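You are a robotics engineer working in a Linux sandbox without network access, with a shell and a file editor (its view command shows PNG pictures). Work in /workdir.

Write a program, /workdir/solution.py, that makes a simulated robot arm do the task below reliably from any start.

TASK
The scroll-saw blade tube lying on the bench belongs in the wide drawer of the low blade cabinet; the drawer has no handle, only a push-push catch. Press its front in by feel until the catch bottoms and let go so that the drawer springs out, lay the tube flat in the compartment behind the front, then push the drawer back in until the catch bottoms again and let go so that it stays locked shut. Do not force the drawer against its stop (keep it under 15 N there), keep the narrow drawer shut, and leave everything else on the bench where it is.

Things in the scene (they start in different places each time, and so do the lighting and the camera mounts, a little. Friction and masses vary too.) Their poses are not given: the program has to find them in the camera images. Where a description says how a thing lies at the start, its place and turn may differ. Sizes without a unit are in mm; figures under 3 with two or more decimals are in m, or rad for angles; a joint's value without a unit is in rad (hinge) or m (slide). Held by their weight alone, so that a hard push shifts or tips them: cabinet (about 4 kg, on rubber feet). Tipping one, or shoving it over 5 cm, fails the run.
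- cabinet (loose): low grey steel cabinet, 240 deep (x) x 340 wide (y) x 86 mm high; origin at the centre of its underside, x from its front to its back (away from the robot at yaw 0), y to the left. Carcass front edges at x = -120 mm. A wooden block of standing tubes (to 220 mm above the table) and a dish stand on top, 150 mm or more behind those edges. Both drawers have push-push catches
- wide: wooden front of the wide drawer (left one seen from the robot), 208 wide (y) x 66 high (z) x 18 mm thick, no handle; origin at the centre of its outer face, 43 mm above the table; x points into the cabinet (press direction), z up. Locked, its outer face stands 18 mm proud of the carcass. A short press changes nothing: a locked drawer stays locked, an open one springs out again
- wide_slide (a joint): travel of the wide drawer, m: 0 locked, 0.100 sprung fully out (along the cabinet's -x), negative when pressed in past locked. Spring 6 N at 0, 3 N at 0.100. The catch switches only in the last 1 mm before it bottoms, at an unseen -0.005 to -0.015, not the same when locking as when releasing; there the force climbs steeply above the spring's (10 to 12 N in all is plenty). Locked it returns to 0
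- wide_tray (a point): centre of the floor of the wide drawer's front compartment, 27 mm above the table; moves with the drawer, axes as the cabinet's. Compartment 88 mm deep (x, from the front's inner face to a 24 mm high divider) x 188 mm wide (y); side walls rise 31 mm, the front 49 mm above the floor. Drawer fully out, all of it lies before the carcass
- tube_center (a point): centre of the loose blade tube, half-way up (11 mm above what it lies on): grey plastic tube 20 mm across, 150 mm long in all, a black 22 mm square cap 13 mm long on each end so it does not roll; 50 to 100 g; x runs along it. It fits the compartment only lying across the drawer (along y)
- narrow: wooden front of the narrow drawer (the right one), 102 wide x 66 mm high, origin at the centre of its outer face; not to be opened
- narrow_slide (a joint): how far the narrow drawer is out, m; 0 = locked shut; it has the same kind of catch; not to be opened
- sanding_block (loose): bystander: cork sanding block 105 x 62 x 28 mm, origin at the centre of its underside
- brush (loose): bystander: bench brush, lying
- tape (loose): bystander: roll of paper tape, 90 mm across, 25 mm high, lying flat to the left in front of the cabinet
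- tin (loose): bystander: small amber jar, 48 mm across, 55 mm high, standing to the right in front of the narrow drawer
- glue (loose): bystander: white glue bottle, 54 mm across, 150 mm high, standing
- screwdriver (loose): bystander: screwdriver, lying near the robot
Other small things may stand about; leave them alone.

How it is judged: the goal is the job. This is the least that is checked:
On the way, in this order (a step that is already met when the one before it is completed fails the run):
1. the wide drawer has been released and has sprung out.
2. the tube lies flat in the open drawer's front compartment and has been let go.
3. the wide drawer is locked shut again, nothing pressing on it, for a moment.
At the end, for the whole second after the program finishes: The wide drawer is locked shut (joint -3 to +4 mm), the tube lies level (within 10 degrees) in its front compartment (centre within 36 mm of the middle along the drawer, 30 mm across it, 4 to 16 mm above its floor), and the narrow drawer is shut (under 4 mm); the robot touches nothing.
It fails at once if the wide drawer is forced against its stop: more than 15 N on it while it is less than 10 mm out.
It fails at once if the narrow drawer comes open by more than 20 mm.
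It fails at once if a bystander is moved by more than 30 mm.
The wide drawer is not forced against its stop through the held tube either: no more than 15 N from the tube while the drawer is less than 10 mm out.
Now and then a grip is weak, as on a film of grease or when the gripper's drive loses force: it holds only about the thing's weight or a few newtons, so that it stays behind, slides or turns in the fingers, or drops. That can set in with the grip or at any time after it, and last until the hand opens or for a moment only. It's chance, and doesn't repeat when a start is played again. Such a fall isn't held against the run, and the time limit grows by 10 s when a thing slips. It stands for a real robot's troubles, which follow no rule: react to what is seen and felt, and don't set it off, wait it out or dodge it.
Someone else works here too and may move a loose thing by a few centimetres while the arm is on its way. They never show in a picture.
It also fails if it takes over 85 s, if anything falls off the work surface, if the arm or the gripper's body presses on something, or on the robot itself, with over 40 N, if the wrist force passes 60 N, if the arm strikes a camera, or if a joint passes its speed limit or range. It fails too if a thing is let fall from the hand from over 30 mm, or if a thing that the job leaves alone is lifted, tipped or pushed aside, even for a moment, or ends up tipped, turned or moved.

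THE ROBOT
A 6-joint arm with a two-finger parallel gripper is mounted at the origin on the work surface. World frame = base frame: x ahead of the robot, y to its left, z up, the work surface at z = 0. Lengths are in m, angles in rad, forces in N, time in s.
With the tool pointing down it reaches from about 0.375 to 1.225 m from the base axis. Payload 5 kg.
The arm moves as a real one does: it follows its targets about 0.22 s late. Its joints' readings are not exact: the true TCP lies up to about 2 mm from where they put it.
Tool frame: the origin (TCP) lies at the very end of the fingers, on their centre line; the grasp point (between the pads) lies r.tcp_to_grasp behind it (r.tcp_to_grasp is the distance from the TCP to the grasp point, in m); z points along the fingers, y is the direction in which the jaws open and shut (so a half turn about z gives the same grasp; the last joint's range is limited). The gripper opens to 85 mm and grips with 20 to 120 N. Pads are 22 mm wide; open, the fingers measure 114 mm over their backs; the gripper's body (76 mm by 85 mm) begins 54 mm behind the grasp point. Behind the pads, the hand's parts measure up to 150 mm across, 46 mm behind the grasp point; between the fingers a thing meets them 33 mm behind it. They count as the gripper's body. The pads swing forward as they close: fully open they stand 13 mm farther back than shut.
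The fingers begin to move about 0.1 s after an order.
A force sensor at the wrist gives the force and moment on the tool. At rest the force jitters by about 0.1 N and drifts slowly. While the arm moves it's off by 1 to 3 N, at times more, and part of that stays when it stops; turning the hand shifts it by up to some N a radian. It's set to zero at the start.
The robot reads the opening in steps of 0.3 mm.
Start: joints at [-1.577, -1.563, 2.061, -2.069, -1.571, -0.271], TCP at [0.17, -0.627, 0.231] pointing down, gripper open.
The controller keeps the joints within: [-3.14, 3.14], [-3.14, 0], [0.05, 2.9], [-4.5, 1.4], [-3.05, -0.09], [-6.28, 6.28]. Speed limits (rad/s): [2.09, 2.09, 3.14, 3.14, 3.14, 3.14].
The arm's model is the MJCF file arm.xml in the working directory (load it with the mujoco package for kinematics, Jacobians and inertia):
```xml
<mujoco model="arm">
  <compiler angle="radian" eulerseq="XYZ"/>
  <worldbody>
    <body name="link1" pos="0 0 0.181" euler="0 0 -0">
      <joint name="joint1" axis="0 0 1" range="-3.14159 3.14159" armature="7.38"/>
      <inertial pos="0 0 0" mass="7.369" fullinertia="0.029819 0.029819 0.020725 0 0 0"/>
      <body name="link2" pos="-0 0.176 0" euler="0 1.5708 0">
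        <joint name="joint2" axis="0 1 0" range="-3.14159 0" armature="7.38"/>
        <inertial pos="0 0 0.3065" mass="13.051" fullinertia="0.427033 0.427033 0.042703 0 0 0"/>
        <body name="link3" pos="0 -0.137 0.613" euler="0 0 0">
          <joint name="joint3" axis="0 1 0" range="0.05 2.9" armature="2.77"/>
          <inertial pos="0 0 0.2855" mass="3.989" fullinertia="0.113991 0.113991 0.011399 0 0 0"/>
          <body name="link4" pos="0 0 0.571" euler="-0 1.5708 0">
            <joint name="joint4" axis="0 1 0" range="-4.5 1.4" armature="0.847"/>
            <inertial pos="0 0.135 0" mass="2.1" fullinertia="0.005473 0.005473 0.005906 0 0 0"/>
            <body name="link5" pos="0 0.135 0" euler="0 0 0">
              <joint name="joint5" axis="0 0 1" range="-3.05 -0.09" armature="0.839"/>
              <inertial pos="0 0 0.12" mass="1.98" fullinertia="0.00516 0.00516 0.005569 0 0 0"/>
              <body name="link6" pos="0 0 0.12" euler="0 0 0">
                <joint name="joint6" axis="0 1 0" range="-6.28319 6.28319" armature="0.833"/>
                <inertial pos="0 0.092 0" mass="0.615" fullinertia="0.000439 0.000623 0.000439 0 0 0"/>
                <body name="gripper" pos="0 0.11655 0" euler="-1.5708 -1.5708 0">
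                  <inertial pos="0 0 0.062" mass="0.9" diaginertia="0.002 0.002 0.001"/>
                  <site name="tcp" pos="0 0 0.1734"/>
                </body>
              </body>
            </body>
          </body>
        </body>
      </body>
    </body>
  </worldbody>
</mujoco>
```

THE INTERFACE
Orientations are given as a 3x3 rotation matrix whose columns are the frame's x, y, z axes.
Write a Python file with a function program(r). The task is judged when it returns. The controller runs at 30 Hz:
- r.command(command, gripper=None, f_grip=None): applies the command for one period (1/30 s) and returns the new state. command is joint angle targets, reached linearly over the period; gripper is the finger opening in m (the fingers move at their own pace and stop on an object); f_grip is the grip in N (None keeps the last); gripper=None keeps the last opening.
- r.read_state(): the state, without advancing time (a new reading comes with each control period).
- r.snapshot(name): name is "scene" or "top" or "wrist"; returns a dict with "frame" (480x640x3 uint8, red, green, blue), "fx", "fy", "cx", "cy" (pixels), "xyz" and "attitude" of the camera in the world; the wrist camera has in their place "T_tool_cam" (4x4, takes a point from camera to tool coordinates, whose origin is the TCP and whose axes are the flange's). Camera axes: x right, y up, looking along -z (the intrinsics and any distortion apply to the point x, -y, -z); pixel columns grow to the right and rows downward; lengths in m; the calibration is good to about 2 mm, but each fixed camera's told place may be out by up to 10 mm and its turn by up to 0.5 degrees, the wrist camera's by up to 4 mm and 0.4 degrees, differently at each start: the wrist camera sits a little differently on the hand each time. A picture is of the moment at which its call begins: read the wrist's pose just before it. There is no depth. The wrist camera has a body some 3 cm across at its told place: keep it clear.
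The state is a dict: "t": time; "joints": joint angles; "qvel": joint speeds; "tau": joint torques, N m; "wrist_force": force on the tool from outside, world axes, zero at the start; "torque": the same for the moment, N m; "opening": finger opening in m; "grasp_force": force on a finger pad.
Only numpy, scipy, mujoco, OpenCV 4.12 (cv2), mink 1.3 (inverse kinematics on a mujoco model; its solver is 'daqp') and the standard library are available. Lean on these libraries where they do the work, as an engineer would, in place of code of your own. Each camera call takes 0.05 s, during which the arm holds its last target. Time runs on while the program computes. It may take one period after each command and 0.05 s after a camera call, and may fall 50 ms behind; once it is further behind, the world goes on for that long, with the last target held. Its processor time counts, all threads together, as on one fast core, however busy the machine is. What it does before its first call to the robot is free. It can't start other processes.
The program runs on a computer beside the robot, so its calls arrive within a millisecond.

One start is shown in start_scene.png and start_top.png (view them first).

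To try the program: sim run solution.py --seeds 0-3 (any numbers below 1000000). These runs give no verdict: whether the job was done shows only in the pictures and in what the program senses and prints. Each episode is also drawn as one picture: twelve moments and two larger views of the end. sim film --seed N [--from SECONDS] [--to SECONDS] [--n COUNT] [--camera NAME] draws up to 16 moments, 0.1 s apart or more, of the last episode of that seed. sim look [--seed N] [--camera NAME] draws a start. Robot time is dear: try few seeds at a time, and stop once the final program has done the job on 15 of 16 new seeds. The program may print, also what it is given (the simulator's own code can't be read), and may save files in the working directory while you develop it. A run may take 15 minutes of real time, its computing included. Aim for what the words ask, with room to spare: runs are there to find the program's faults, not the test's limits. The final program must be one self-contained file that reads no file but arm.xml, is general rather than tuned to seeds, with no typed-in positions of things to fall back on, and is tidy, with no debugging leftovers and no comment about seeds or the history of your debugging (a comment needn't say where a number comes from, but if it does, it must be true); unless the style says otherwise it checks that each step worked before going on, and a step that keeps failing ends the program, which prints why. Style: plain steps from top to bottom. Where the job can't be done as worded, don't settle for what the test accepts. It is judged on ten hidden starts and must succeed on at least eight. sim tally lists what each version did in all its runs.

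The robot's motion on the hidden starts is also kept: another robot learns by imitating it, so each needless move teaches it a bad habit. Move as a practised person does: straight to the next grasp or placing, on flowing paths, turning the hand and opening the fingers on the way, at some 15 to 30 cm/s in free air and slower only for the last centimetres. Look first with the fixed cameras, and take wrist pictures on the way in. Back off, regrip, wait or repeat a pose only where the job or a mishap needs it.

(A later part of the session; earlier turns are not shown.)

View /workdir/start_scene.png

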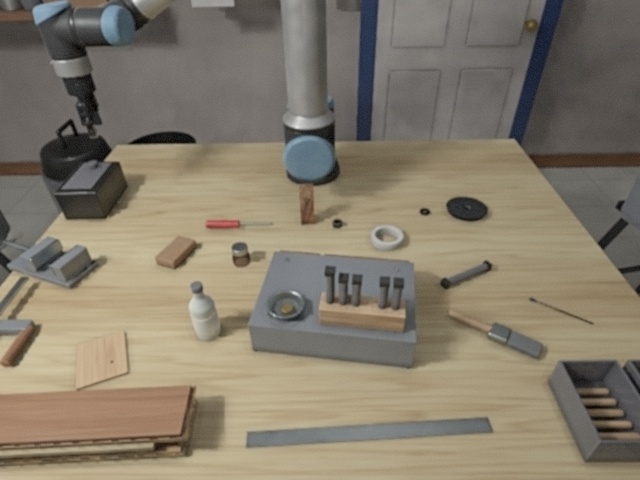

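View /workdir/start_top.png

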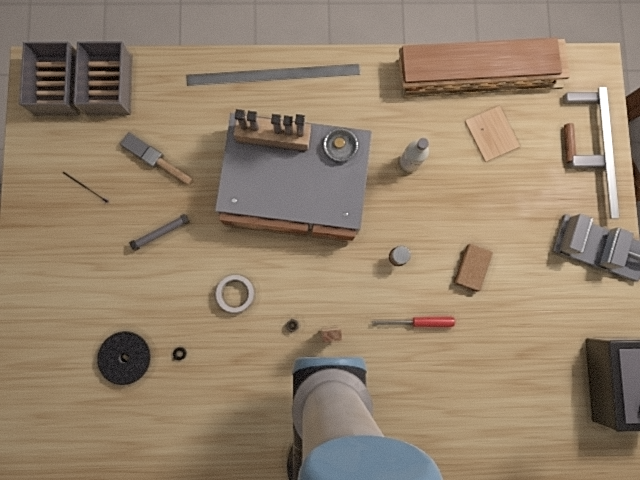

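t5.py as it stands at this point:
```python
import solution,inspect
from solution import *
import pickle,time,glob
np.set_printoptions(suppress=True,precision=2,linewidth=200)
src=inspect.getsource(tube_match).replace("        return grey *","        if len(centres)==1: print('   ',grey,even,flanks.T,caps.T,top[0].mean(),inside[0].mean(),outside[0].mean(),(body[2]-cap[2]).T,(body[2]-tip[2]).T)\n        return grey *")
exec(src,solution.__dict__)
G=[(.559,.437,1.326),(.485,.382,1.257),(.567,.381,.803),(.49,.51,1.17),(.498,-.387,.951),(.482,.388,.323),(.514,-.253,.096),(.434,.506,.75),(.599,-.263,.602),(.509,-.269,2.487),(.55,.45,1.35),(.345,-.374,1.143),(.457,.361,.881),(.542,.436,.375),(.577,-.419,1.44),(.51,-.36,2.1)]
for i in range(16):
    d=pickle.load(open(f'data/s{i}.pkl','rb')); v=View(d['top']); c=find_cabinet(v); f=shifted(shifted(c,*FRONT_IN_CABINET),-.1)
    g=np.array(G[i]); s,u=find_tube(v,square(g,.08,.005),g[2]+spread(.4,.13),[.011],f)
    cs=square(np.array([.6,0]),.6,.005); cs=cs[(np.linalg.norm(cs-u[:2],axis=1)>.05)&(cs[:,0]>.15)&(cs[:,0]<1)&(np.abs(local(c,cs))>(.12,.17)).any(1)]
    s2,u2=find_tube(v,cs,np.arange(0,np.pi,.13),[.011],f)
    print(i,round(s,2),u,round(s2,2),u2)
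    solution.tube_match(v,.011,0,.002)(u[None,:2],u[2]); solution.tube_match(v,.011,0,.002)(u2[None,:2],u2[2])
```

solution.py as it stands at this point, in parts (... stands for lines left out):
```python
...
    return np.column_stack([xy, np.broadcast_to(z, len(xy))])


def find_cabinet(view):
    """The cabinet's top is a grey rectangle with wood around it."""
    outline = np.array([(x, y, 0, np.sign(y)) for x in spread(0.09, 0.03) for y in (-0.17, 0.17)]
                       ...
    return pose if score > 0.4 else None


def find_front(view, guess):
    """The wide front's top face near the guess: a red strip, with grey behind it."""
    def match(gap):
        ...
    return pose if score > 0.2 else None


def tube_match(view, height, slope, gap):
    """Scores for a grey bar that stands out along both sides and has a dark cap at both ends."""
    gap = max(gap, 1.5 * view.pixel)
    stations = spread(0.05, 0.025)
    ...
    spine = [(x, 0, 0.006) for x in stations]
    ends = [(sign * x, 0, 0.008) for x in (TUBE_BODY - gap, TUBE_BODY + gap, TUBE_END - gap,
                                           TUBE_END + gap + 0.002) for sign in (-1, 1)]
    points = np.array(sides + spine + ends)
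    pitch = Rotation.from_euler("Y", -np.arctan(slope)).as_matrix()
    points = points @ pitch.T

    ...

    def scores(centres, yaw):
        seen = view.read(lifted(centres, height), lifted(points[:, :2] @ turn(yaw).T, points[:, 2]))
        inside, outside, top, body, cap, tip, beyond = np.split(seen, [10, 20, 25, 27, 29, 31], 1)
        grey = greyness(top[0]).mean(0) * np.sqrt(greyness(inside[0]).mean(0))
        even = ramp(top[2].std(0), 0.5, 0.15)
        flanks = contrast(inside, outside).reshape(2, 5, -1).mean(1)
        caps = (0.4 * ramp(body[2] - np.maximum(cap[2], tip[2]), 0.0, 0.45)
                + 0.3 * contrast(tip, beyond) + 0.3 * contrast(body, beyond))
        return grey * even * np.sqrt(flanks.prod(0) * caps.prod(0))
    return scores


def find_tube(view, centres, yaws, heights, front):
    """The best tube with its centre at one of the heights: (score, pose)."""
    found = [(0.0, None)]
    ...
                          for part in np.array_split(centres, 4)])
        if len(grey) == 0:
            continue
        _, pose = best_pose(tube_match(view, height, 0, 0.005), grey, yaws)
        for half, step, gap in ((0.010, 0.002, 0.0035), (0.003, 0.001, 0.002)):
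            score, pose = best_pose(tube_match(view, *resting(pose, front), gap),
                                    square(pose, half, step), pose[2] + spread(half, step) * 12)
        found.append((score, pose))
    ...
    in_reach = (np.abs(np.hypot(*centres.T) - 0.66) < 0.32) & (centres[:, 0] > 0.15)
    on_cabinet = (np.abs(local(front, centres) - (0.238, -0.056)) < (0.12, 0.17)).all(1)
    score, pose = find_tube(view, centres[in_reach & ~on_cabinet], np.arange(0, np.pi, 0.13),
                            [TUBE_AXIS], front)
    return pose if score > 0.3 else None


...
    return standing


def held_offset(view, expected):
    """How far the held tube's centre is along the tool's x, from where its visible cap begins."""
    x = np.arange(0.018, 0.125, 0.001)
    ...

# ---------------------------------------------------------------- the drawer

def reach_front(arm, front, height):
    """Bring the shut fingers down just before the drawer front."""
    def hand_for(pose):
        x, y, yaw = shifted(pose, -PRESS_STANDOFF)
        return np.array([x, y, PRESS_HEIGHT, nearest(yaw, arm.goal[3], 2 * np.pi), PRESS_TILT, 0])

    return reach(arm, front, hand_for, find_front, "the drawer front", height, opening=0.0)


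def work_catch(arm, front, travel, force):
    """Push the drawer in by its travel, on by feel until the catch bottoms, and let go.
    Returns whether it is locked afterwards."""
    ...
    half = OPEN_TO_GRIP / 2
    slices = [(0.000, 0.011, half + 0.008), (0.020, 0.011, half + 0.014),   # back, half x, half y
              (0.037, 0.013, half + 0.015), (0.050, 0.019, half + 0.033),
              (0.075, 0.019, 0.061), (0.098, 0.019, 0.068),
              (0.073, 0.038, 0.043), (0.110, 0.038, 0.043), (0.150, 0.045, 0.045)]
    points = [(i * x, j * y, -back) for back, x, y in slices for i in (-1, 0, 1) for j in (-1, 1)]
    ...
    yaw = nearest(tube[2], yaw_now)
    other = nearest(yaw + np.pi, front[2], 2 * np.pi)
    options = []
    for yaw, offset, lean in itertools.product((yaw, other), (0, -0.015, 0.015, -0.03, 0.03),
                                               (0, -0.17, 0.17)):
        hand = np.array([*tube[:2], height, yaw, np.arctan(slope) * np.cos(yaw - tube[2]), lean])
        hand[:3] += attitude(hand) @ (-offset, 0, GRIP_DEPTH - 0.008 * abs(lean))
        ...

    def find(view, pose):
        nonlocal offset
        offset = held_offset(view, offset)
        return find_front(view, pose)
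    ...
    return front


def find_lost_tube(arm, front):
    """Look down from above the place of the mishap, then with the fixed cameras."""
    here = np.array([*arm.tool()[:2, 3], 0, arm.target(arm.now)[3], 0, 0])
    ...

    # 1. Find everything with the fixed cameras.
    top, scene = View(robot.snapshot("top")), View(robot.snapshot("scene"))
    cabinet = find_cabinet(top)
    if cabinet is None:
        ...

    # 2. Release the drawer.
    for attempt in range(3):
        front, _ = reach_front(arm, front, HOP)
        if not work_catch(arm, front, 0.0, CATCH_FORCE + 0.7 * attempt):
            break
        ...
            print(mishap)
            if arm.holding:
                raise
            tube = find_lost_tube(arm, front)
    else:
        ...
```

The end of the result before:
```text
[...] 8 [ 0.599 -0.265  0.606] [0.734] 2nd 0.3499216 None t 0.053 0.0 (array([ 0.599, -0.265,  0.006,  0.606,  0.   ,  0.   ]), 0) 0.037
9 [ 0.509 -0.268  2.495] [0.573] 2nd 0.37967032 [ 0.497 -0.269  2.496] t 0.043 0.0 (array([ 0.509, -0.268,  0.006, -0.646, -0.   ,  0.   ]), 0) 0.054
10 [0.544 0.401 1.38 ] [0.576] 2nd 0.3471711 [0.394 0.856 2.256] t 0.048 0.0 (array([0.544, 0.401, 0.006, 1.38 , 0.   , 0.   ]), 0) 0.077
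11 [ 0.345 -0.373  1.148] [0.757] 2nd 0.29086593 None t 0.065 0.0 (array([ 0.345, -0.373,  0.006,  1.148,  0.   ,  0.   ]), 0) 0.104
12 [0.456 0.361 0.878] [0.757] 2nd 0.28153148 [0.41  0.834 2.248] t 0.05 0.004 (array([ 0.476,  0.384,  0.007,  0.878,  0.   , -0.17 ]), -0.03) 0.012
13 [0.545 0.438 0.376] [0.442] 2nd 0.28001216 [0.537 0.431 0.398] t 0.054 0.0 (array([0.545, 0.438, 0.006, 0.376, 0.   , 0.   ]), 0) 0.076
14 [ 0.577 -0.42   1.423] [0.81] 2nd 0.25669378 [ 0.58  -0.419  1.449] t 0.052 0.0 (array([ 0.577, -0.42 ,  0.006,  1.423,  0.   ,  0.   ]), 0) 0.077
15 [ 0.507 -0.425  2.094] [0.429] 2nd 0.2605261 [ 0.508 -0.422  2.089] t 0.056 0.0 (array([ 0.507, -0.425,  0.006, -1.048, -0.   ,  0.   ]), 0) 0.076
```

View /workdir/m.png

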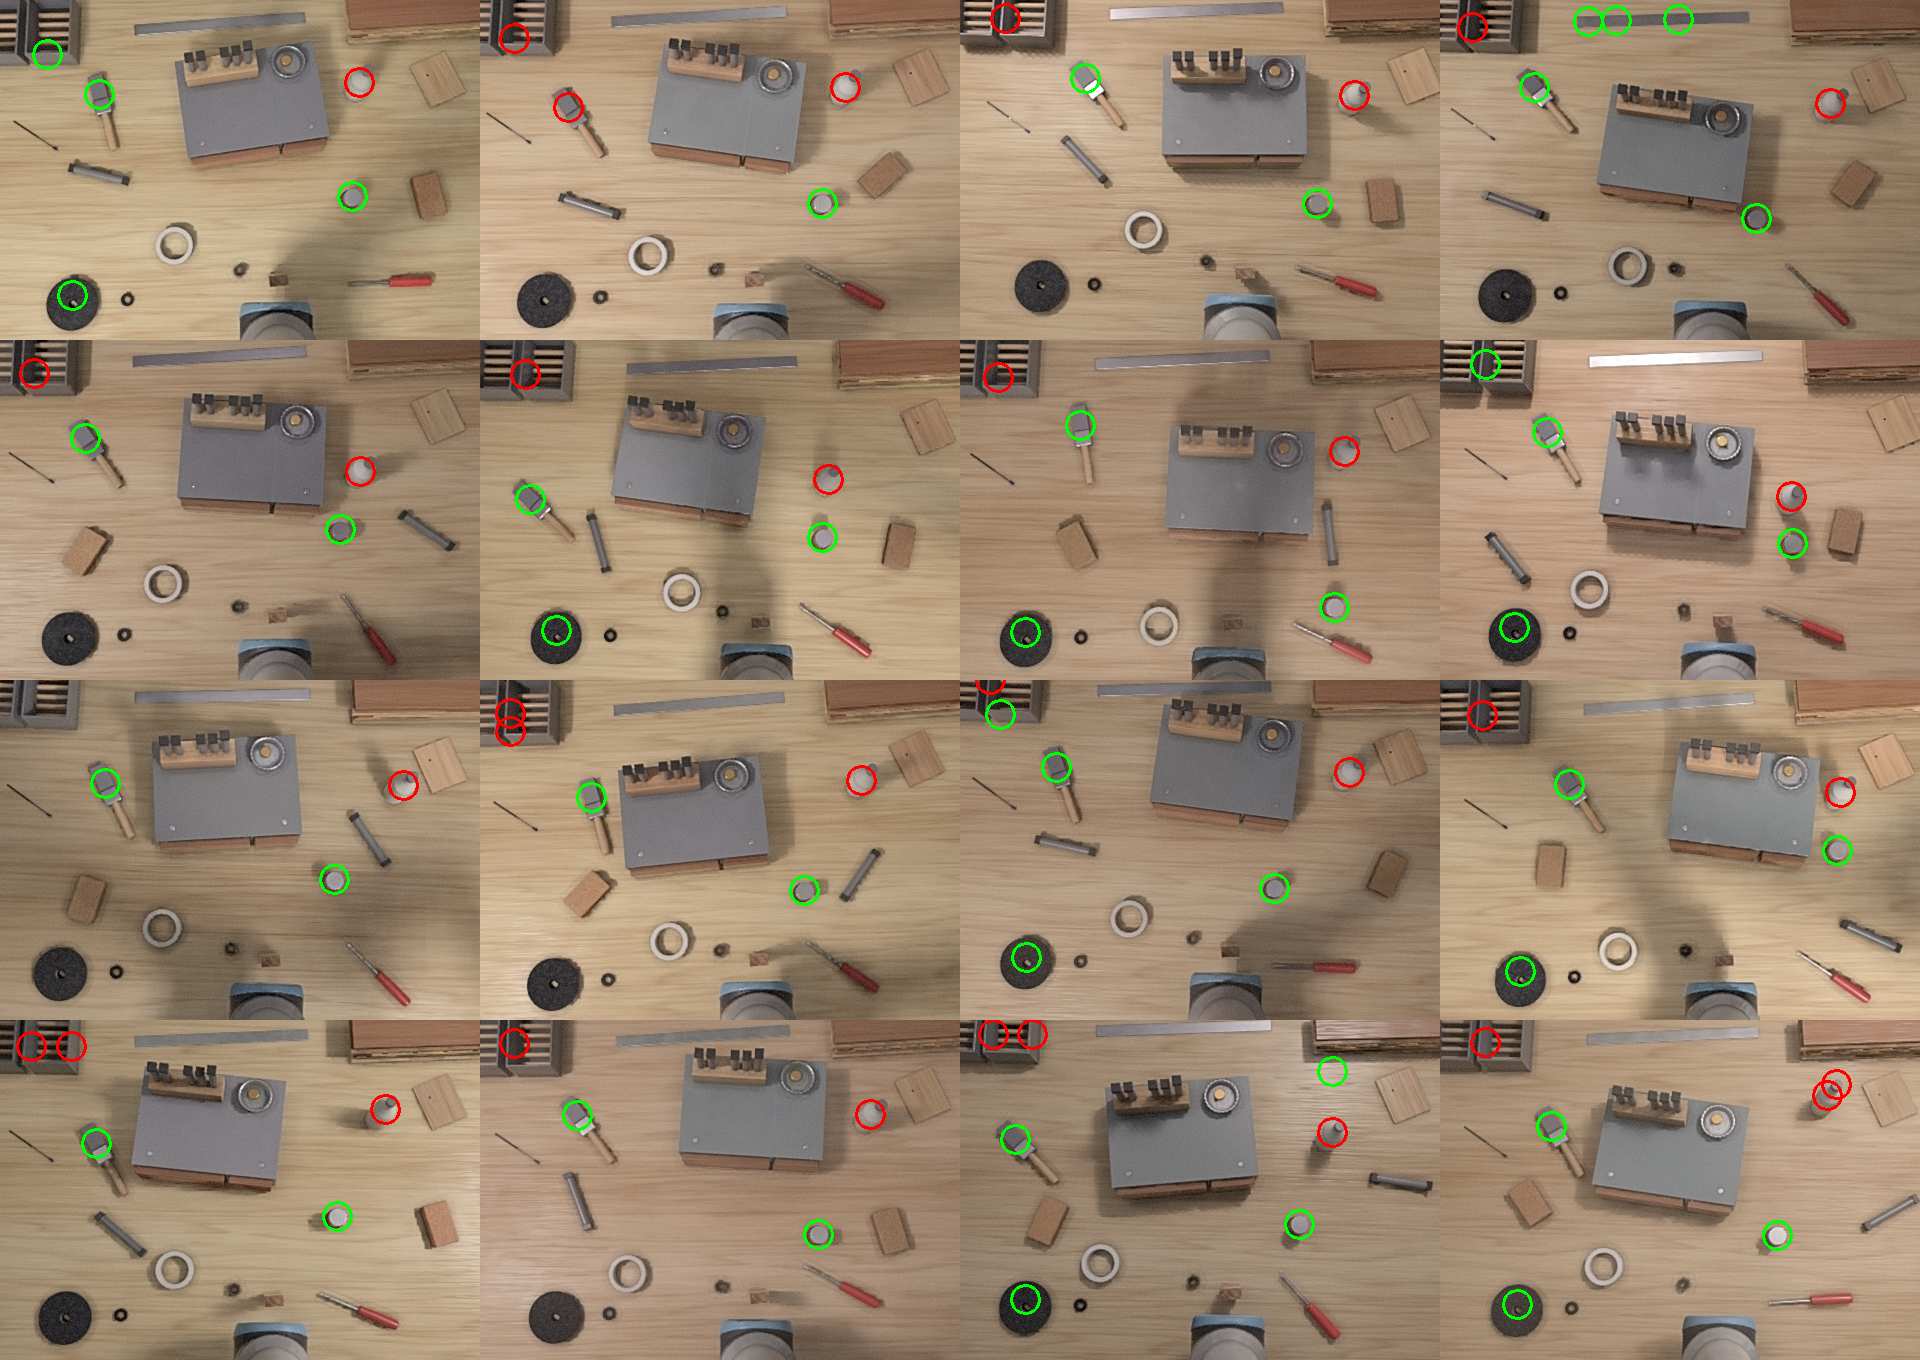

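```bash
cd /workdir; python - <<'E'
s=open('solution.py').read()
s=s.replace('''def tube_match(view, height, slope, gap):
    """Scores for a grey bar that stands out along both sides and has a dark cap at both ends."""''','''def tube_match(view, height, slope, gap, on_wood):
    """Scores for a grey bar that stands out along both sides and has a dark cap at both ends.
    With on_wood, it also has to have the bench's colour all around it."""''')
s=s.replace('''    points = np.array(sides + spine + ends)
''','''    around = [(x, y, 0) for x in spread(0.06, 0.06) for y in (-0.022, 0.022)]
    around += [(x, 0, 0) for x in (-0.09, 0.09)]
    points = np.array(sides + spine + ends + around)
''')
s=s.replace('''        inside, outside, top, body, cap, tip, beyond = np.split(seen, [10, 20, 25, 27, 29, 31], 1)
''','''        inside, outside, top, body, cap, tip, beyond, ground = np.split(
            seen, np.cumsum([10, 10, 5, 2, 2, 2, 2]), axis=1)
''')
s=s.replace('''        return grey * even * np.sqrt(flanks.prod(0) * caps.prod(0))''','''        wood = ramp(ground[0], 0.08, 0.18).mean(0) ** 2 if on_wood else 1.0
        return grey * even * wood * np.sqrt(flanks.prod(0) * caps.prod(0))''')
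s=s.replace("def find_tube(view, centres, yaws, heights, front):","def find_tube(view, centres, yaws, heights, front, on_wood=False):")
s=s.replace("tube_match(view, height, 0, 0.005)","tube_match(view, height, 0, 0.005, on_wood)").replace("*resting(pose, front), gap)","*resting(pose, front), gap, on_wood)")
s=s.replace("                            [TUBE_AXIS], front)\n    return pose if score > 0.3","                            [TUBE_AXIS], front, on_wood=True)\n    return pose if score > 0.25")
s=s.replace("(0.075, 0.019, 0.061), (0.098","(0.062, 0.019, 0.058), (0.075, 0.019, 0.061), (0.098")
s=s.replace('''    for yaw, offset, lean in itertools.product((yaw, other), (0, -0.015, 0.015, -0.03, 0.03),
                                               (0, -0.17, 0.17)):''','''    offsets = sorted(spread(0.042, 0.014), key=abs)
    for yaw, offset, lean in itertools.product((yaw, other), offsets, (0, -0.17, 0.17)):''')
open('solution.py','w').write(s)
s=open('t5.py').read().replace("[.011],f)","[.011],f,True)").replace(",.002)",",.002,True)"); open('t5.py','w').write(s)
E
python t5.py | grep -v '^  '
cat > wrap.py <<'E'

# ---- test harness
import pickle as _pk, time as _tm, sys as _sys
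_prog=program
_EV=[]
def _trace(name):
    f=globals()[name]
    def g(*a,**k):
        t0=_R.last['t']; _R.tags.append(name)
        try:
            out=f(*a,**k); return out
        finally:
            _R.tags.pop()
            o=locals().get('out','EXC')
            _EV.append((name,t0,_R.last['t'],o[0] if name in('reach_front',) and o!='EXC' else o))
    globals()[name]=g
for _n in ('find_cabinet','find_front','find_tube','reach_front','work_catch','pick_up','lay_in','find_lost_tube','held_offset'): _trace(_n)
class _Rec:
    def __init__(s,r): s.r=r; s.log=[]; s.pics=[]; s.tags=[]; s.last=r.read_state(); s.mem={}
    def read_state(s): s.last=s.r.read_state(); return s.last
    def snapshot(s,n):
        q=s.r.read_state(); p=s.r.snapshot(n); s.pics.append((n,q['t'],q['joints'],tuple(s.tags),p)); return p
    def command(s,q,g=None,f=None):
        q=np.array(q); g,f=_inject(s,g,f); s.last=s.r.command(q,g,f); s.log.append((tuple(s.tags),q,g,s.last)); return s.last
def _inject(s,g,f): return g,f
def program(r):
    global _R
    _R=_Rec(r)
    try: _prog(_R)
    finally:
        nm=f'data/run_{_tm.time_ns()%10**10}.pkl'; print(nm); _pk.dump((_R.log,_R.pics,_EV),open(nm,'wb'))
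E
cat > an.py <<'E'
import sys,pickle
from solution import *
np.set_printoptions(suppress=True,precision=4,linewidth=220)
M=mujoco.MjModel.from_xml_path('arm.xml'); C=mink.Configuration(M)
def fk(q): C.update(q); return C.get_transform_frame_to_world('tcp','site').as_matrix()
def load(n):
    log,pics,ev=pickle.load(open(n,'rb'))
    return log,pics,ev
def summary(n,verbose=True):
    log,pics,ev=load(n)
    t=np.array([l[3]['t'] for l in log]); F=np.array([l[3]['wrist_force'] for l in log]); G=np.array([l[3]['grasp_force'] for l in log]); P=np.array([fk(l[3]['joints'])[:3,3] for l in log])
    for name,a,b,o in ev:
        if name=='work_catch':
            i=np.where((t>a+.15)&(t<=b))[0]; f=F[i]-F[i[0]]; k=np.argmax(G[i]); 
            print(f'  catch {a:.1f}-{b:.1f} -> {o} padpeak {2*G[i].max():.1f} at {t[i][k]:.1f} wrist there {f[k].round(1)} max|F| {np.linalg.norm(f,axis=1).max():.1f}')
        elif name in('pick_up','lay_in'):
            i=np.where((t>b-1.4)&(t<=b))[0]; f=F[i]-F[i[0]]
            print(f'  {name} {a:.1f}-{b:.1f} {o} maxdF {np.abs(f).max(0).round(1)} zmin {P[i,2].min():.4f}')
        elif verbose: print(f'     {name} {a:.2f}-{b:.2f}',o)
def sheet(n,out='m.png'):
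    log,pics,ev=load(n); ims=[]
    for i,(nm,t,q,tags,s) in enumerate(pics):
        im=cv2.resize(s['frame'][...,::-1],(320,240),interpolation=cv2.INTER_AREA); cv2.putText(im,f'{i} {tags[:1]} {t:.1f} z{fk(q)[2,3]:.3f}',(5,15),0,.45,(0,0,255),1); ims.append(im)
    while len(ims)%5: ims.append(ims[0]*0)
    cv2.imwrite(out,np.vstack([np.hstack(ims[i:i+5]) for i in range(0,len(ims),5)]))
if __name__=='__main__':
    for n in sys.argv[2:]:
        print(n); summary(n,sys.argv[1]=='v')
    sheet(n)
E
cat solution.py wrap.py > dev.py; sim run dev.py --seeds 0; python an.py v $(ls -t data/run_*|head -1)
```

```text
0 0.81 [0.56 0.44 1.32] 0.19 [0.87 0.57 1.48]
1 0.77 [0.48 0.38 1.25] 0.18 [0.89 0.56 1.5 ]
2 0.68 [0.57 0.38 0.79] 0.26 [0.89 0.56 1.69]
3 0.48 [0.48 0.48 1.25] 0.2 [ 0.75 -0.04  1.47]
4 0.74 [ 0.5  -0.39  0.95] 0.2 [ 0.82 -0.08  1.53]
5 0.65 [0.48 0.39 0.32] 0.17 [0.81 0.05 1.46]
6 0.64 [ 0.51 -0.25  0.09] 0.15 [0.87 0.56 1.5 ]
7 0.8 [0.43 0.51 0.75] 0.17 [0.76 0.44 0.81]
8 0.74 [ 0.6  -0.26  0.61] 0.18 [1.   0.49 2.95]
9 0.58 [ 0.51 -0.27  2.5 ] 0.2 [0.81 0.05 1.7 ]
10 0.58 [0.54 0.4  1.38] 0.2 [ 0.87 -0.12  1.46]
11 0.76 [ 0.34 -0.37  1.15] 0.16 [ 0.79 -0.19  1.44]
12 0.75 [0.46 0.36 0.88] 0.15 [0.93 0.51 0.13]
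13 0.44 [0.54 0.44 0.38] 0.14 [ 0.89 -0.12  1.53]
14 0.81 [ 0.58 -0.42  1.42] 0.19 [0.93 0.51 0.15]
15 0.43 [ 0.51 -0.42  2.09] 0.15 [0.77 0.   1.44]
seed 0: ran (26.18 s)
  peaks (forces smoothed over 0.04 s; joint_speed as a share of its limit): {'wrist_N': 12.35, 'joint_speed': 0.5}
  printed:
    done: the tube is in the drawer and the drawer is locked
    data/run_6926966108.pkl
seed 0 drawn, picture: /workdir/pics/film_18_0.png
1 run
data/run_6926966108.pkl
     find_cabinet 0.00-0.00 [ 0.7189  0.0446 -0.1519]
     find_tube 0.00-0.00 (np.float32(0.7682632), array([0.4847, 0.3824, 1.2501]))
     find_front 3.55-3.55 [ 0.5833  0.1222 -0.1457]
     find_front 3.80-3.80 [ 0.5833  0.1223 -0.1462]
     find_front 4.05-4.05 [ 0.5832  0.1222 -0.1477]
     find_front 4.30-4.30 [ 0.5831  0.1221 -0.1477]
     reach_front 0.10-4.97 [ 0.5831  0.1221 -0.1477]
  catch 5.0-9.4 -> False padpeak 10.9 at 8.6 wrist there [-10.    1.7   2.2] max|F| 10.4
     find_tube 10.72-10.72 (np.float32(0.8246814), array([0.4749, 0.3782, 1.271 ]))
     find_tube 10.97-10.97 (np.float32(0.8420233), array([0.4757, 0.378 , 1.2682]))
     find_tube 11.22-11.22 (np.float32(0.84195083), array([0.4758, 0.3777, 1.2665]))
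  pick_up 9.4-12.7 0.0 maxdF [2.5 1.4 9. ] zmin 0.0062
     held_offset 14.63-14.63 0.0
     find_front 14.63-14.63 [ 0.4868  0.1359 -0.1415]
     held_offset 14.88-14.88 0.0
     find_front 14.88-14.88 [ 0.4864  0.1347 -0.148 ]
     held_offset 15.13-15.13 0.0
     find_front 15.13-15.13 [ 0.4871  0.1341 -0.1165]
  lay_in 12.7-16.7 [ 0.4871  0.1341 -0.1165] maxdF [ 2.8  0.7 14.9] zmin 0.0331
     find_front 18.58-18.58 [ 0.4842  0.1357 -0.1374]
     find_front 18.83-18.83 [ 0.4842  0.136  -0.1346]
     reach_front 16.70-19.60 [ 0.4842  0.136  -0.1346]
     find_tube 19.60-19.60 (np.float32(0.9141846), array([0.5501, 0.129 , 1.4539]))
     find_front 24.88-24.88 [ 0.5832  0.122  -0.1375]
  catch 19.6-24.9 -> True padpeak 10.1 at 23.5 wrist there [-11.1  -5.9   1.5] max|F| 12.7
```

View /workdir/m.png

```bash
cd /workdir; python -c "import matplotlib" ; cat > tr.py <<'E'
from an import *
log,pics,ev=load(sys.argv[1]); a,b,k=float(sys.argv[2]),float(sys.argv[3]),int(sys.argv[4])
f=[e for e in ev if e[0]=='reach_front'][0][3]; F0=None
for tags,q,g,s in [l for l in log if a<=l[3]['t']<=b][::k]:
    if F0 is None: F0=s['wrist_force']
    c,m=fk(q)[:3,3],fk(s['joints'])[:3,3]; d=s['wrist_force']-F0
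    print(f"{s['t']:.2f}",(local(f,c[:2])*1e3).round(1),round(c[2]*1e3,1),(local(f,m[:2])*1e3).round(1),round(m[2]*1e3,1),(d[:2]@turn(f[2])).round(1),d[2].round(1),round(s['opening']*1e3,1),round(s['grasp_force'],2))
E
n=$(ls -t data/run_*|head -1); python tr.py $n 5.1 9.6 3; echo;  python tr.py $n 11.8 13 2; echo; python tr.py $n 15.6 17.2 1; echo; python tr.py $n 19.7 24.5 3
```

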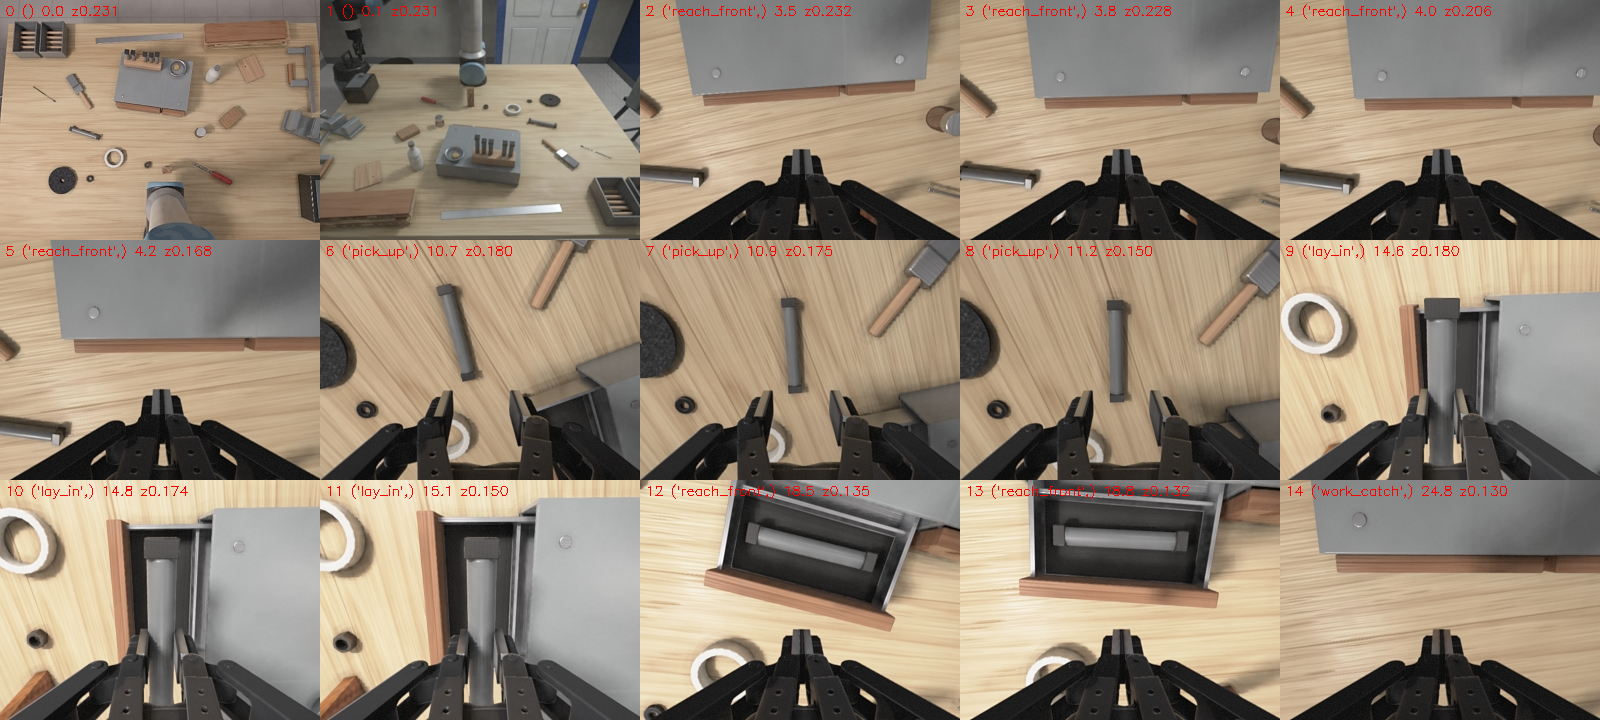

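```text
5.10 [-21.   0.] 64.0 [-21.  -0.] 66.0 [0. 0.] 0.0 0.0 0.0
5.20 [-20.1  -0. ] 64.0 [-21.  -0.] 64.9 [ 0.  -0.4] 0.3 0.0 0.0
5.30 [-18.8  -0. ] 64.0 [-20.7   0. ] 64.4 [ 0.4 -0.1] 0.4 0.0 0.0
5.40 [-17.5  -0. ] 64.0 [-19.9   0. ] 64.2 [0.  0.3] 0.1 0.0 0.0
5.50 [-16.2  -0. ] 64.0 [-18.8   0. ] 64.1 [ 0.1 -0.3] 0.3 0.0 0.0
5.60 [-14.9  -0. ] 64.0 [-17.6   0. ] 64.0 [ 0.1 -0.1] 0.5 0.0 0.0
5.70 [-13.6  -0. ] 64.0 [-16.3  -0. ] 64.0 [ 0.2 -0.2] 0.4 0.0 0.0
5.80 [-12.3  -0. ] 64.0 [-15.1   0. ] 64.0 [0.4 0.1] 0.3 0.0 0.0
5.90 [-11.  -0.] 64.0 [-13.8   0. ] 64.0 [ 0.5 -0.2] 0.6 0.0 0.0
6.00 [-9.7 -0. ] 64.0 [-12.5   0. ] 64.0 [0.8 0.4] 0.6 0.0 0.0
6.10 [-8.4 -0. ] 64.0 [-11.2   0. ] 64.0 [0.4 0.7] 0.3 0.0 0.0
6.20 [-7.1 -0. ] 64.0 [-9.9 -0. ] 64.0 [0.5 0.2] 0.4 0.0 0.0
6.30 [-6.1 -0. ] 64.0 [-8.7  0. ] 63.9 [-3.8 -0.1] 2.7 0.0 1.98
6.40 [-5.6 -0. ] 64.1 [-7.7  0. ] 63.9 [-6.2 -0.2] 5.5 0.0 3.34
6.50 [-5.1 -0. ] 64.3 [-6.9  0. ] 63.9 [-6.5 -0.2] 5.1 0.0 3.33
6.60 [-4.6 -0. ] 64.4 [-6.3  0. ] 63.9 [-6.3 -0.3] 4.2 0.0 3.32
6.70 [-4.1 -0. ] 64.6 [-5.8  0. ] 64.0 [-6.1  0.2] 3.2 0.0 3.31
6.80 [-3.6 -0. ] 64.6 [-5.3  0. ] 64.0 [-6.8  0.1] 2.3 0.0 3.44
6.90 [-3.1 -0. ] 64.7 [-4.9  0. ] 64.1 [-6.9  0.1] 1.7 0.0 3.38
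7.00 [-2.6 -0. ] 64.8 [-4.4  0. ] 64.1 [-6.8  0.4] 0.5 0.0 3.37
7.10 [-2.1 -0. ] 64.8 [-4.  0.] 64.1 [-6.7  0.4] 0.0 0.0 3.36
7.20 [-1.6 -0. ] 64.8 [-3.5  0. ] 64.2 [-6.7  0.5] -0.5 0.0 3.36
7.30 [-1.1 -0. ] 64.8 [-3.1  0. ] 64.2 [-6.4  0.3] -0.9 0.0 3.36
7.40 [-0.6 -0. ] 64.8 [-2.6  0. ] 64.2 [-6.4  0.2] -0.7 0.0 3.37
7.50 [-0.1 -0. ] 64.8 [-2.1  0. ] 64.2 [-6.3  0.1] -1.0 0.0 3.38
7.60 [ 0.4 -0. ] 64.8 [-1.6  0. ] 64.2 [-6.2  0.3] -1.1 0.0 3.39
7.70 [ 0.9 -0. ] 64.8 [-1.1  0. ] 64.2 [-6.2  0.4] -1.1 0.0 3.39
7.80 [ 1.4 -0. ] 64.8 [-0.6  0. ] 64.2 [-6.   0.7] -1.0 0.0 3.4
7.90 [ 1.9 -0. ] 64.8 [-0.1  0. ] 64.2 [-6.2  0.7] -0.8 0.0 3.41
8.00 [ 2.4 -0. ] 64.8 [0.4 0. ] 64.2 [-6.4  0.3] -0.8 0.0 3.42
8.10 [ 2.9 -0. ] 64.8 [0.9 0. ] 64.2 [-6.3  0.7] -0.4 0.0 3.55
8.20 [ 3.4 -0. ] 64.8 [1.4 0. ] 64.2 [-6.6  0.3] -0.5 0.0 3.56
8.30 [ 3.9 -0. ] 64.9 [1.9 0. ] 64.2 [-6.5  0.2] -0.5 0.0 3.56
8.40 [ 4.4 -0. ] 64.9 [2.4 0. ] 64.2 [-6.9 -0. ] -0.3 0.0 3.62
8.50 [ 4.9 -0. ] 64.9 [2.8 0. ] 64.2 [-8.5  0.2] 0.8 0.0 4.5
8.60 [ 2.8 -0. ] 64.9 [3.1 0. ] 64.1 [-10.3  -0. ] 2.3 0.0 5.47
8.70 [ 1.5 -0. ] 64.9 [2.8 0. ] 64.2 [-6.6  0.1] -0.7 0.0 3.52
8.80 [-2.1 -0. ] 64.9 [1.8 0.1] 64.3 [-4.6  0.9] -2.6 0.0 2.72
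8.90 [-8.3 -0. ] 64.9 [-0.3  0. ] 64.3 [-4.2  0.7] -3.3 0.0 2.44
9.00 [-16.6  -0. ] 64.9 [-4.2  0. ] 64.3 [-3.6  0.2] -3.0 0.0 2.07
9.10 [-25.5  -0. ] 65.6 [-10.1   0. ] 64.3 [-3.3  0. ] -3.3 0.0 1.75
9.20 [-33.2  -0. ] 69.7 [-17.4  -0. ] 64.8 [-2.2 -0.7] -3.0 0.0 1.5
9.30 [-38.6  -0. ] 78.8 [-25.2  -0. ] 66.7 [-2.2 -0.4] -2.8 0.0 1.3
9.40 [-41.3   0. ] 92.3 [-31.9  -0. ] 71.8 [-3.9 -0.4] -2.7 0.0 1.58
9.50 [-42.7   1.8] 108.7 [-36.5   0.1] 81.0 [-0.2  0.1] -0.1 3.6 0.0
9.60 [-45.4   8.6] 125.8 [-39.5   0.9] 93.5 [ 1.6 -1. ] 1.4 18.4 0.0

11.82 [-143.7  237. ] 16.2 [-143.3  237.3] 44.2 [0. 0.] 0.0 44.1 0.0
11.88 [-143.7  237. ] 11.2 [-143.3  237.3] 34.8 [ 0.5 -0.3] -0.9 44.1 0.0
11.95 [-143.7  237. ] 8.1 [-143.4  237.2] 26.6 [2.1 0.4] -0.9 44.1 0.0
12.02 [-143.7  237. ] 6.5 [-143.5  237.1] 20.0 [ 0.6 -0.2] -1.2 44.1 0.0
12.08 [-143.7  237. ] 6.0 [-143.6  237. ] 15.0 [1. 1.] -0.5 44.1 0.0
12.15 [-143.7  237. ] 6.0 [-143.7  237. ] 11.5 [1.4 0.7] -0.6 44.1 0.0
12.22 [-143.7  237. ] 6.0 [-143.7  237. ] 9.2 [0.5 0.7] -0.2 44.1 0.0
12.28 [-143.7  237. ] 6.0 [-143.7  237. ] 7.8 [0.3 1. ] -0.3 44.1 0.0
12.35 [-143.7  237. ] 6.0 [-143.7  237. ] 7.0 [0.5 1.2] -0.0 44.1 0.0
12.42 [-143.7  237. ] 6.0 [-143.7  237. ] 6.6 [-0.   1.1] -0.2 35.8 0.0
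12.48 [-143.7  237. ] 6.0 [-143.7  237. ] 6.3 [0.5 1.1] 0.2 25.8 0.0
12.55 [-143.7  237. ] 6.0 [-143.5  237.1] 6.3 [-1.1 -0.4] 8.0 18.4 39.12
12.62 [-143.7  237. ] 6.0 [-143.5  237.1] 6.3 [-1.8 -1.2] 9.1 18.4 39.16
12.68 [-143.7  237. ] 6.0 [-143.5  237.1] 6.3 [-2.2 -1.5] 9.8 18.4 39.26
12.75 [-143.7  237. ] 6.0 [-143.4  237.1] 6.3 [-1.8 -1.3] 9.4 18.4 39.23
12.82 [-143.7  237. ] 7.1 [-143.4  237.1] 6.3 [-1.7 -1.1] 8.8 18.4 39.2
12.88 [-143.7  237. ] 10.7 [-143.5  237.1] 6.5 [0.8 1.3] -0.5 18.4 39.04
12.95 [-143.7  237. ] 17.6 [-143.7  237. ] 7.2 [0.6 0.4] -1.1 18.4 39.06

15.60 [-32.8  -0.3] 42.8 [-32.8  -0.9] 68.0 [0. 0.] 0.0 18.4 39.07
15.63 [-32.7  -0.3] 40.7 [-32.7  -0.8] 63.5 [-0.1  0.4] -0.3 18.4 39.07
15.67 [-32.7  -0.2] 39.0 [-32.7  -0.7] 59.4 [0.4 0.7] -1.0 18.4 39.07
15.70 [-32.7  -0.2] 37.8 [-32.8  -0.7] 55.6 [-0.6  0.8] 0.0 18.4 39.07
15.73 [-32.7  -0.2] 36.9 [-32.8  -0.6] 52.2 [0.4 0.8] -0.0 18.4 39.07
15.77 [-32.7  -0.2] 36.4 [-32.8  -0.5] 49.1 [-0.5  0.5] -0.5 18.4 39.07
15.80 [-32.7  -0.2] 36.1 [-32.8  -0.5] 46.5 [-0.7  1. ] -0.6 18.4 39.07
15.83 [-32.7  -0.2] 36.0 [-32.8  -0.4] 44.4 [-0.7  0.7] -0.2 18.4 39.07
15.87 [-32.7  -0.2] 36.0 [-32.8  -0.4] 42.6 [-0.7  1.1] -0.6 18.4 39.07
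15.90 [-32.7  -0.2] 35.7 [-32.8  -0.4] 41.0 [-0.7  0.8] -0.4 18.4 39.07
15.93 [-32.7  -0.2] 35.5 [-32.9  -0.3] 39.8 [-0.7  1. ] -0.5 18.4 39.07
15.97 [-32.7  -0.2] 35.2 [-32.8  -0.3] 38.9 [-0.7  1. ] -0.3 18.4 39.07
16.00 [-32.7  -0.2] 34.9 [-32.8  -0.3] 38.1 [-0.8  0.7] 0.3 18.4 39.07
16.03 [-32.7  -0.2] 34.7 [-32.8  -0.3] 37.4 [-0.3  0.6] 0.2 18.4 39.07
16.07 [-32.7  -0.2] 34.4 [-32.8  -0.3] 36.9 [-0.4  0.4] 0.0 18.4 39.07
16.10 [-32.7  -0.2] 34.1 [-32.8  -0.3] 36.4 [-0.4  0.8] 0.2 18.4 39.07
16.13 [-32.7  -0.2] 33.9 [-32.8  -0.3] 36.0 [-0.8  0.6] -0.0 18.4 39.07
16.17 [-32.7  -0.2] 33.6 [-32.8  -0.2] 35.6 [-0.8  0.5] 0.1 18.4 39.07
16.20 [-32.7  -0.2] 33.3 [-32.8  -0.3] 35.2 [-0.7  0.3] -0.2 18.4 39.07
16.23 [-32.7  -0.2] 33.1 [-32.8  -0.2] 34.9 [-0.7  0.6] 0.1 18.4 39.07
16.27 [-32.7  -0.2] 32.8 [-32.8  -0.2] 34.6 [-0.7  0.2] 0.4 18.4 39.07
16.30 [-32.7  -0.2] 32.5 [-32.8  -0.2] 34.3 [-0.6  0.3] 0.1 18.4 39.07
16.33 [-32.7  -0.2] 32.3 [-32.8  -0.2] 34.0 [-1.   0.5] 0.5 18.4 39.07
16.37 [-32.7  -0.2] 32.0 [-32.8  -0.2] 33.7 [-1.   0.1] 0.4 18.4 39.07
16.40 [-32.7  -0.2] 31.7 [-32.7  -0.2] 33.5 [-3.3 -0.1] 8.5 18.4 39.92
16.43 [-32.7  -0.2] 33.5 [-32.5  -0.2] 33.4 [-3.9 -0.3] 12.9 18.4 40.31
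16.47 [-32.7  -0.2] 33.5 [-32.3  -0.2] 33.3 [-4.1  0.1] 14.9 18.4 40.54
16.50 [-32.7  -0.2] 33.5 [-32.2  -0.2] 33.3 [-3.4  0.4] 13.0 18.4 40.35
16.53 [-32.7  -0.2] 33.5 [-32.3  -0.2] 33.3 [-0.9  0.6] 1.1 21.9 0.0
16.57 [-32.7  -0.2] 33.5 [-32.5  -0.2] 33.2 [-0.7  0.8] 0.9 26.6 0.0
16.60 [-32.7  -0.2] 33.5 [-32.7  -0.2] 33.1 [-0.7  0.5] 1.0 27.8 0.0
16.63 [-32.7  -0.2] 33.5 [-32.7  -0.2] 33.2 [-0.7  0.6] 0.9 28.1 0.0
16.67 [-32.7  -0.2] 33.5 [-32.7  -0.2] 33.2 [-0.7  0.7] 1.0 28.1 0.0
16.70 [-32.7  -0.2] 33.5 [-32.7  -0.2] 33.3 [-0.8  0.7] 0.9 28.1 0.0
16.73 [-32.7  -0.2] 33.5 [-32.7  -0.2] 33.3 [-0.7  0.9] 1.0 28.1 0.0
16.77 [-32.7  -0.2] 33.8 [-32.7  -0.2] 33.3 [-0.8  0.6] 0.8 28.1 0.0
16.80 [-32.7  -0.2] 34.4 [-32.7  -0.2] 33.4 [-0.6  0.7] 0.9 28.1 0.0
16.83 [-32.7  -0.2] 35.7 [-32.7  -0.2] 33.4 [-0.7  0.8] 0.7 28.1 0.0
16.87 [-32.7  -0.2] 37.7 [-32.8  -0.2] 33.6 [-0.6  0.7] 0.7 28.1 0.0
16.90 [-32.7  -0.2] 40.4 [-32.8  -0.2] 33.9 [-0.2  0.7] 0.7 28.1 0.0
16.93 [-32.7  -0.2] 43.9 [-32.8  -0.2] 34.4 [-0.1  0.1] 0.3 28.1 0.0
16.97 [-32.7  -0.2] 48.3 [-32.8  -0.3] 35.3 [-0.9 -0.1] 0.2 28.1 0.0
17.00 [-32.7  -0.2] 53.5 [-32.8  -0.3] 36.6 [-0.6  0.1] 0.2 28.1 0.0
17.03 [-32.7  -0.2] 59.4 [-32.9  -0.3] 38.5 [-1.   0.3] 1.2 28.1 0.0
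17.07 [-32.7  -0.2] 66.0 [-32.9  -0.3] 40.8 [-0.5 -0.2] 0.2 28.1 0.0
17.10 [-32.7  -0.2] 73.1 [-32.9  -0.3] 43.9 [-0.1  0.7] 0.5 28.1 0.0
17.13 [-32.7  -0.2] 80.5 [-32.8  -0.3] 47.5 [-0.9  0.7] 1.2 28.1 0.0
17.17 [-32.7  -0.2] 88.0 [-32.8  -0.3] 51.8 [-0.9  0.8] 0.6 28.1 0.0
17.20 [-32.7  -0.2] 95.4 [-32.7  -0.3] 56.7 [-0.2 -0.1] -0.4 28.1 0.0

19.70 [-120.9   -1.1] 64.0 [-120.9   -1.1] 66.1 [0. 0.] 0.0 0.0 0.0
19.80 [-119.9   -1. ] 64.0 [-120.9   -1.1] 64.9 [-0.2  0.4] 0.3 0.0 0.0
19.90 [-116.9   -1. ] 64.0 [-120.5   -1.1] 64.4 [-0.7 -0. ] 0.3 0.0 0.0
20.00 [-113.9   -1. ] 64.0 [-119.   -1.] 64.2 [-0.1  0.3] 0.3 0.0 0.0
20.10 [-110.9   -0.9] 64.0 [-116.7   -1. ] 64.1 [ 0.1 -0.1] 0.1 0.0 0.0
20.20 [-107.9   -0.9] 64.0 [-114.   -1.] 64.0 [-0.1 -0.1] 0.4 0.0 0.0
20.30 [-104.9   -0.8] 64.0 [-111.1   -0.9] 64.0 [-0.2  0.2] 0.3 0.0 0.0
20.40 [-101.5   -0.8] 64.0 [-108.3   -0.9] 63.9 [-4.6 -0.4] 3.5 0.0 2.21
20.50 [-95.5  -0.7] 64.1 [-105.3   -0.9] 63.9 [-4.9 -0.9] 3.7 0.0 2.31
20.60 [-86.5  -0.6] 64.2 [-101.    -0.8] 63.9 [-5.1 -1.1] 4.1 0.0 2.65
20.70 [-75.5  -0.5] 64.3 [-94.7  -0.8] 63.9 [-6.2 -1.9] 2.8 0.0 3.1
20.80 [-64.5  -0.3] 64.4 [-86.3  -0.7] 64.0 [-7.6 -3.7] 3.2 0.0 3.46
20.90 [-53.5  -0.2] 64.5 [-76.5  -0.6] 64.0 [-7.8 -4.4] 1.6 0.0 3.73
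21.00 [-42.5  -0. ] 64.6 [-66.1  -0.5] 64.1 [-8.7 -5.9] 2.5 0.0 3.93
21.10 [-31.6   0.1] 64.6 [-55.4  -0.5] 64.1 [-7.7 -6.4] 2.5 0.0 4.12
21.20 [-22.6   0.2] 64.7 [-44.6  -0.4] 64.1 [-8.3 -8.1] 2.7 0.0 4.24
21.30 [-15.9   0.3] 64.8 [-34.5  -0.3] 64.2 [-9.  -6.9] 0.8 0.0 4.19
21.40 [-11.5   0.4] 64.8 [-25.9  -0.2] 64.2 [-7.7 -6.7] 0.6 0.0 4.04
21.50 [-9.3  0.4] 64.9 [-19.2  -0.1] 64.3 [-7.5 -7.2] 0.5 0.0 3.87
21.60 [-8.7  0.4] 64.9 [-14.6  -0. ] 64.3 [-6.8 -7. ] 0.7 0.0 3.62
21.70 [-8.2  0.4] 64.9 [-11.9   0. ] 64.3 [-7.1 -6.6] 0.2 0.0 3.44
21.80 [-7.7  0.4] 64.9 [-10.3   0. ] 64.3 [-6.5 -6.2] 0.2 0.0 3.36
21.90 [-7.2  0.4] 65.0 [-9.4  0. ] 64.3 [-6.7 -6.5] 0.3 0.0 3.33
22.00 [-6.7  0.4] 65.0 [-8.7  0. ] 64.4 [-7.  -6.5] 0.2 0.0 3.32
22.10 [-6.2  0.4] 65.0 [-8.1  0.1] 64.4 [-6.9 -6.3] 0.1 0.0 3.32
22.20 [-5.7  0.4] 65.0 [-7.6  0.1] 64.4 [-6.7 -6.2] -0.7 0.0 3.32
22.30 [-5.2  0.5] 65.0 [-7.1  0.1] 64.4 [-6.8 -5.8] -0.7 0.0 3.31
22.40 [-4.7  0.5] 65.0 [-6.6  0.1] 64.4 [-7.  -5.9] -0.6 0.0 3.31
22.50 [-4.2  0.5] 65.0 [-6.1  0.1] 64.4 [-6.8 -6. ] -0.6 0.0 3.31
22.60 [-3.7  0.5] 65.0 [-5.6  0.1] 64.4 [-7.  -6.1] -0.6 0.0 3.32
22.70 [-3.2  0.5] 65.0 [-5.1  0.1] 64.4 [-6.8 -6.3] -0.8 0.0 3.33
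22.80 [-2.7  0.5] 65.0 [-4.6  0.1] 64.4 [-6.7 -6.2] -0.8 0.0 3.39
22.90 [-2.2  0.5] 65.0 [-4.1  0.1] 64.4 [-7.  -6.2] -0.3 0.0 3.48
23.00 [-1.7  0.5] 65.0 [-3.6  0.1] 64.4 [-7.2 -6.7] -0.2 0.0 3.49
23.10 [-1.2  0.5] 65.0 [-3.1  0.1] 64.4 [-7.2 -6.7] -0.2 0.0 3.49
23.20 [-0.7  0.5] 65.0 [-2.6  0.1] 64.4 [-7.5 -6.7] -0.4 0.0 3.5
23.30 [-0.2  0.5] 65.1 [-2.2  0.1] 64.4 [-8.1 -6.8] 0.3 0.0 3.92
23.40 [0.3 0.5] 65.1 [-1.7  0.1] 64.4 [-9.6 -7.2] 1.5 0.0 4.71
23.50 [-2.1  0.5] 65.1 [-1.5  0.1] 64.4 [-8.7 -6.8] 0.9 0.0 4.28
23.60 [-4.   0.5] 65.1 [-2.1  0.2] 64.4 [-6.1 -5.5] -1.1 0.0 3.18
23.70 [-8.5  0.4] 65.1 [-3.3  0.2] 64.5 [-5.6 -4.7] -1.9 0.0 2.57
23.80 [-15.6   0.3] 65.1 [-5.9  0.2] 64.5 [-3.6 -3. ] -3.0 0.0 2.13
23.90 [-24.2   0.2] 65.1 [-10.1   0.3] 64.8 [0.7 0.4] -0.0 0.0 0.0
24.00 [-32.9   0.1] 66.6 [-16.3   0.3] 65.1 [-0.1 -0.3] 0.0 0.0 0.0
24.10 [-39.9   0. ] 72.3 [-24.1   0.2] 65.8 [0.  0.6] -0.2 0.0 0.0
24.20 [-44.4  -0.1] 83.0 [-31.6   0.1] 68.7 [-0.  0.] -0.2 0.0 0.0
24.30 [-46.4  -0.1] 97.5 [-37.9   0. ] 74.9 [-0.1 -0. ] -0.8 0.0 0.0
24.40 [-46.7  -0.1] 112.6 [-42.2  -0. ] 85.0 [-0.7  0.1] -0.4 0.0 0.0
24.50 [-46.7  -0.1] 124.8 [-44.4  -0. ] 97.6 [-0.5 -0.7] -0.2 0.0 0.0
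Traceback (most recent call last):
  File "<string>", line 1, in <module>
    import matplotlib
ModuleNotFoundError: No module named 'matplotlib'
```

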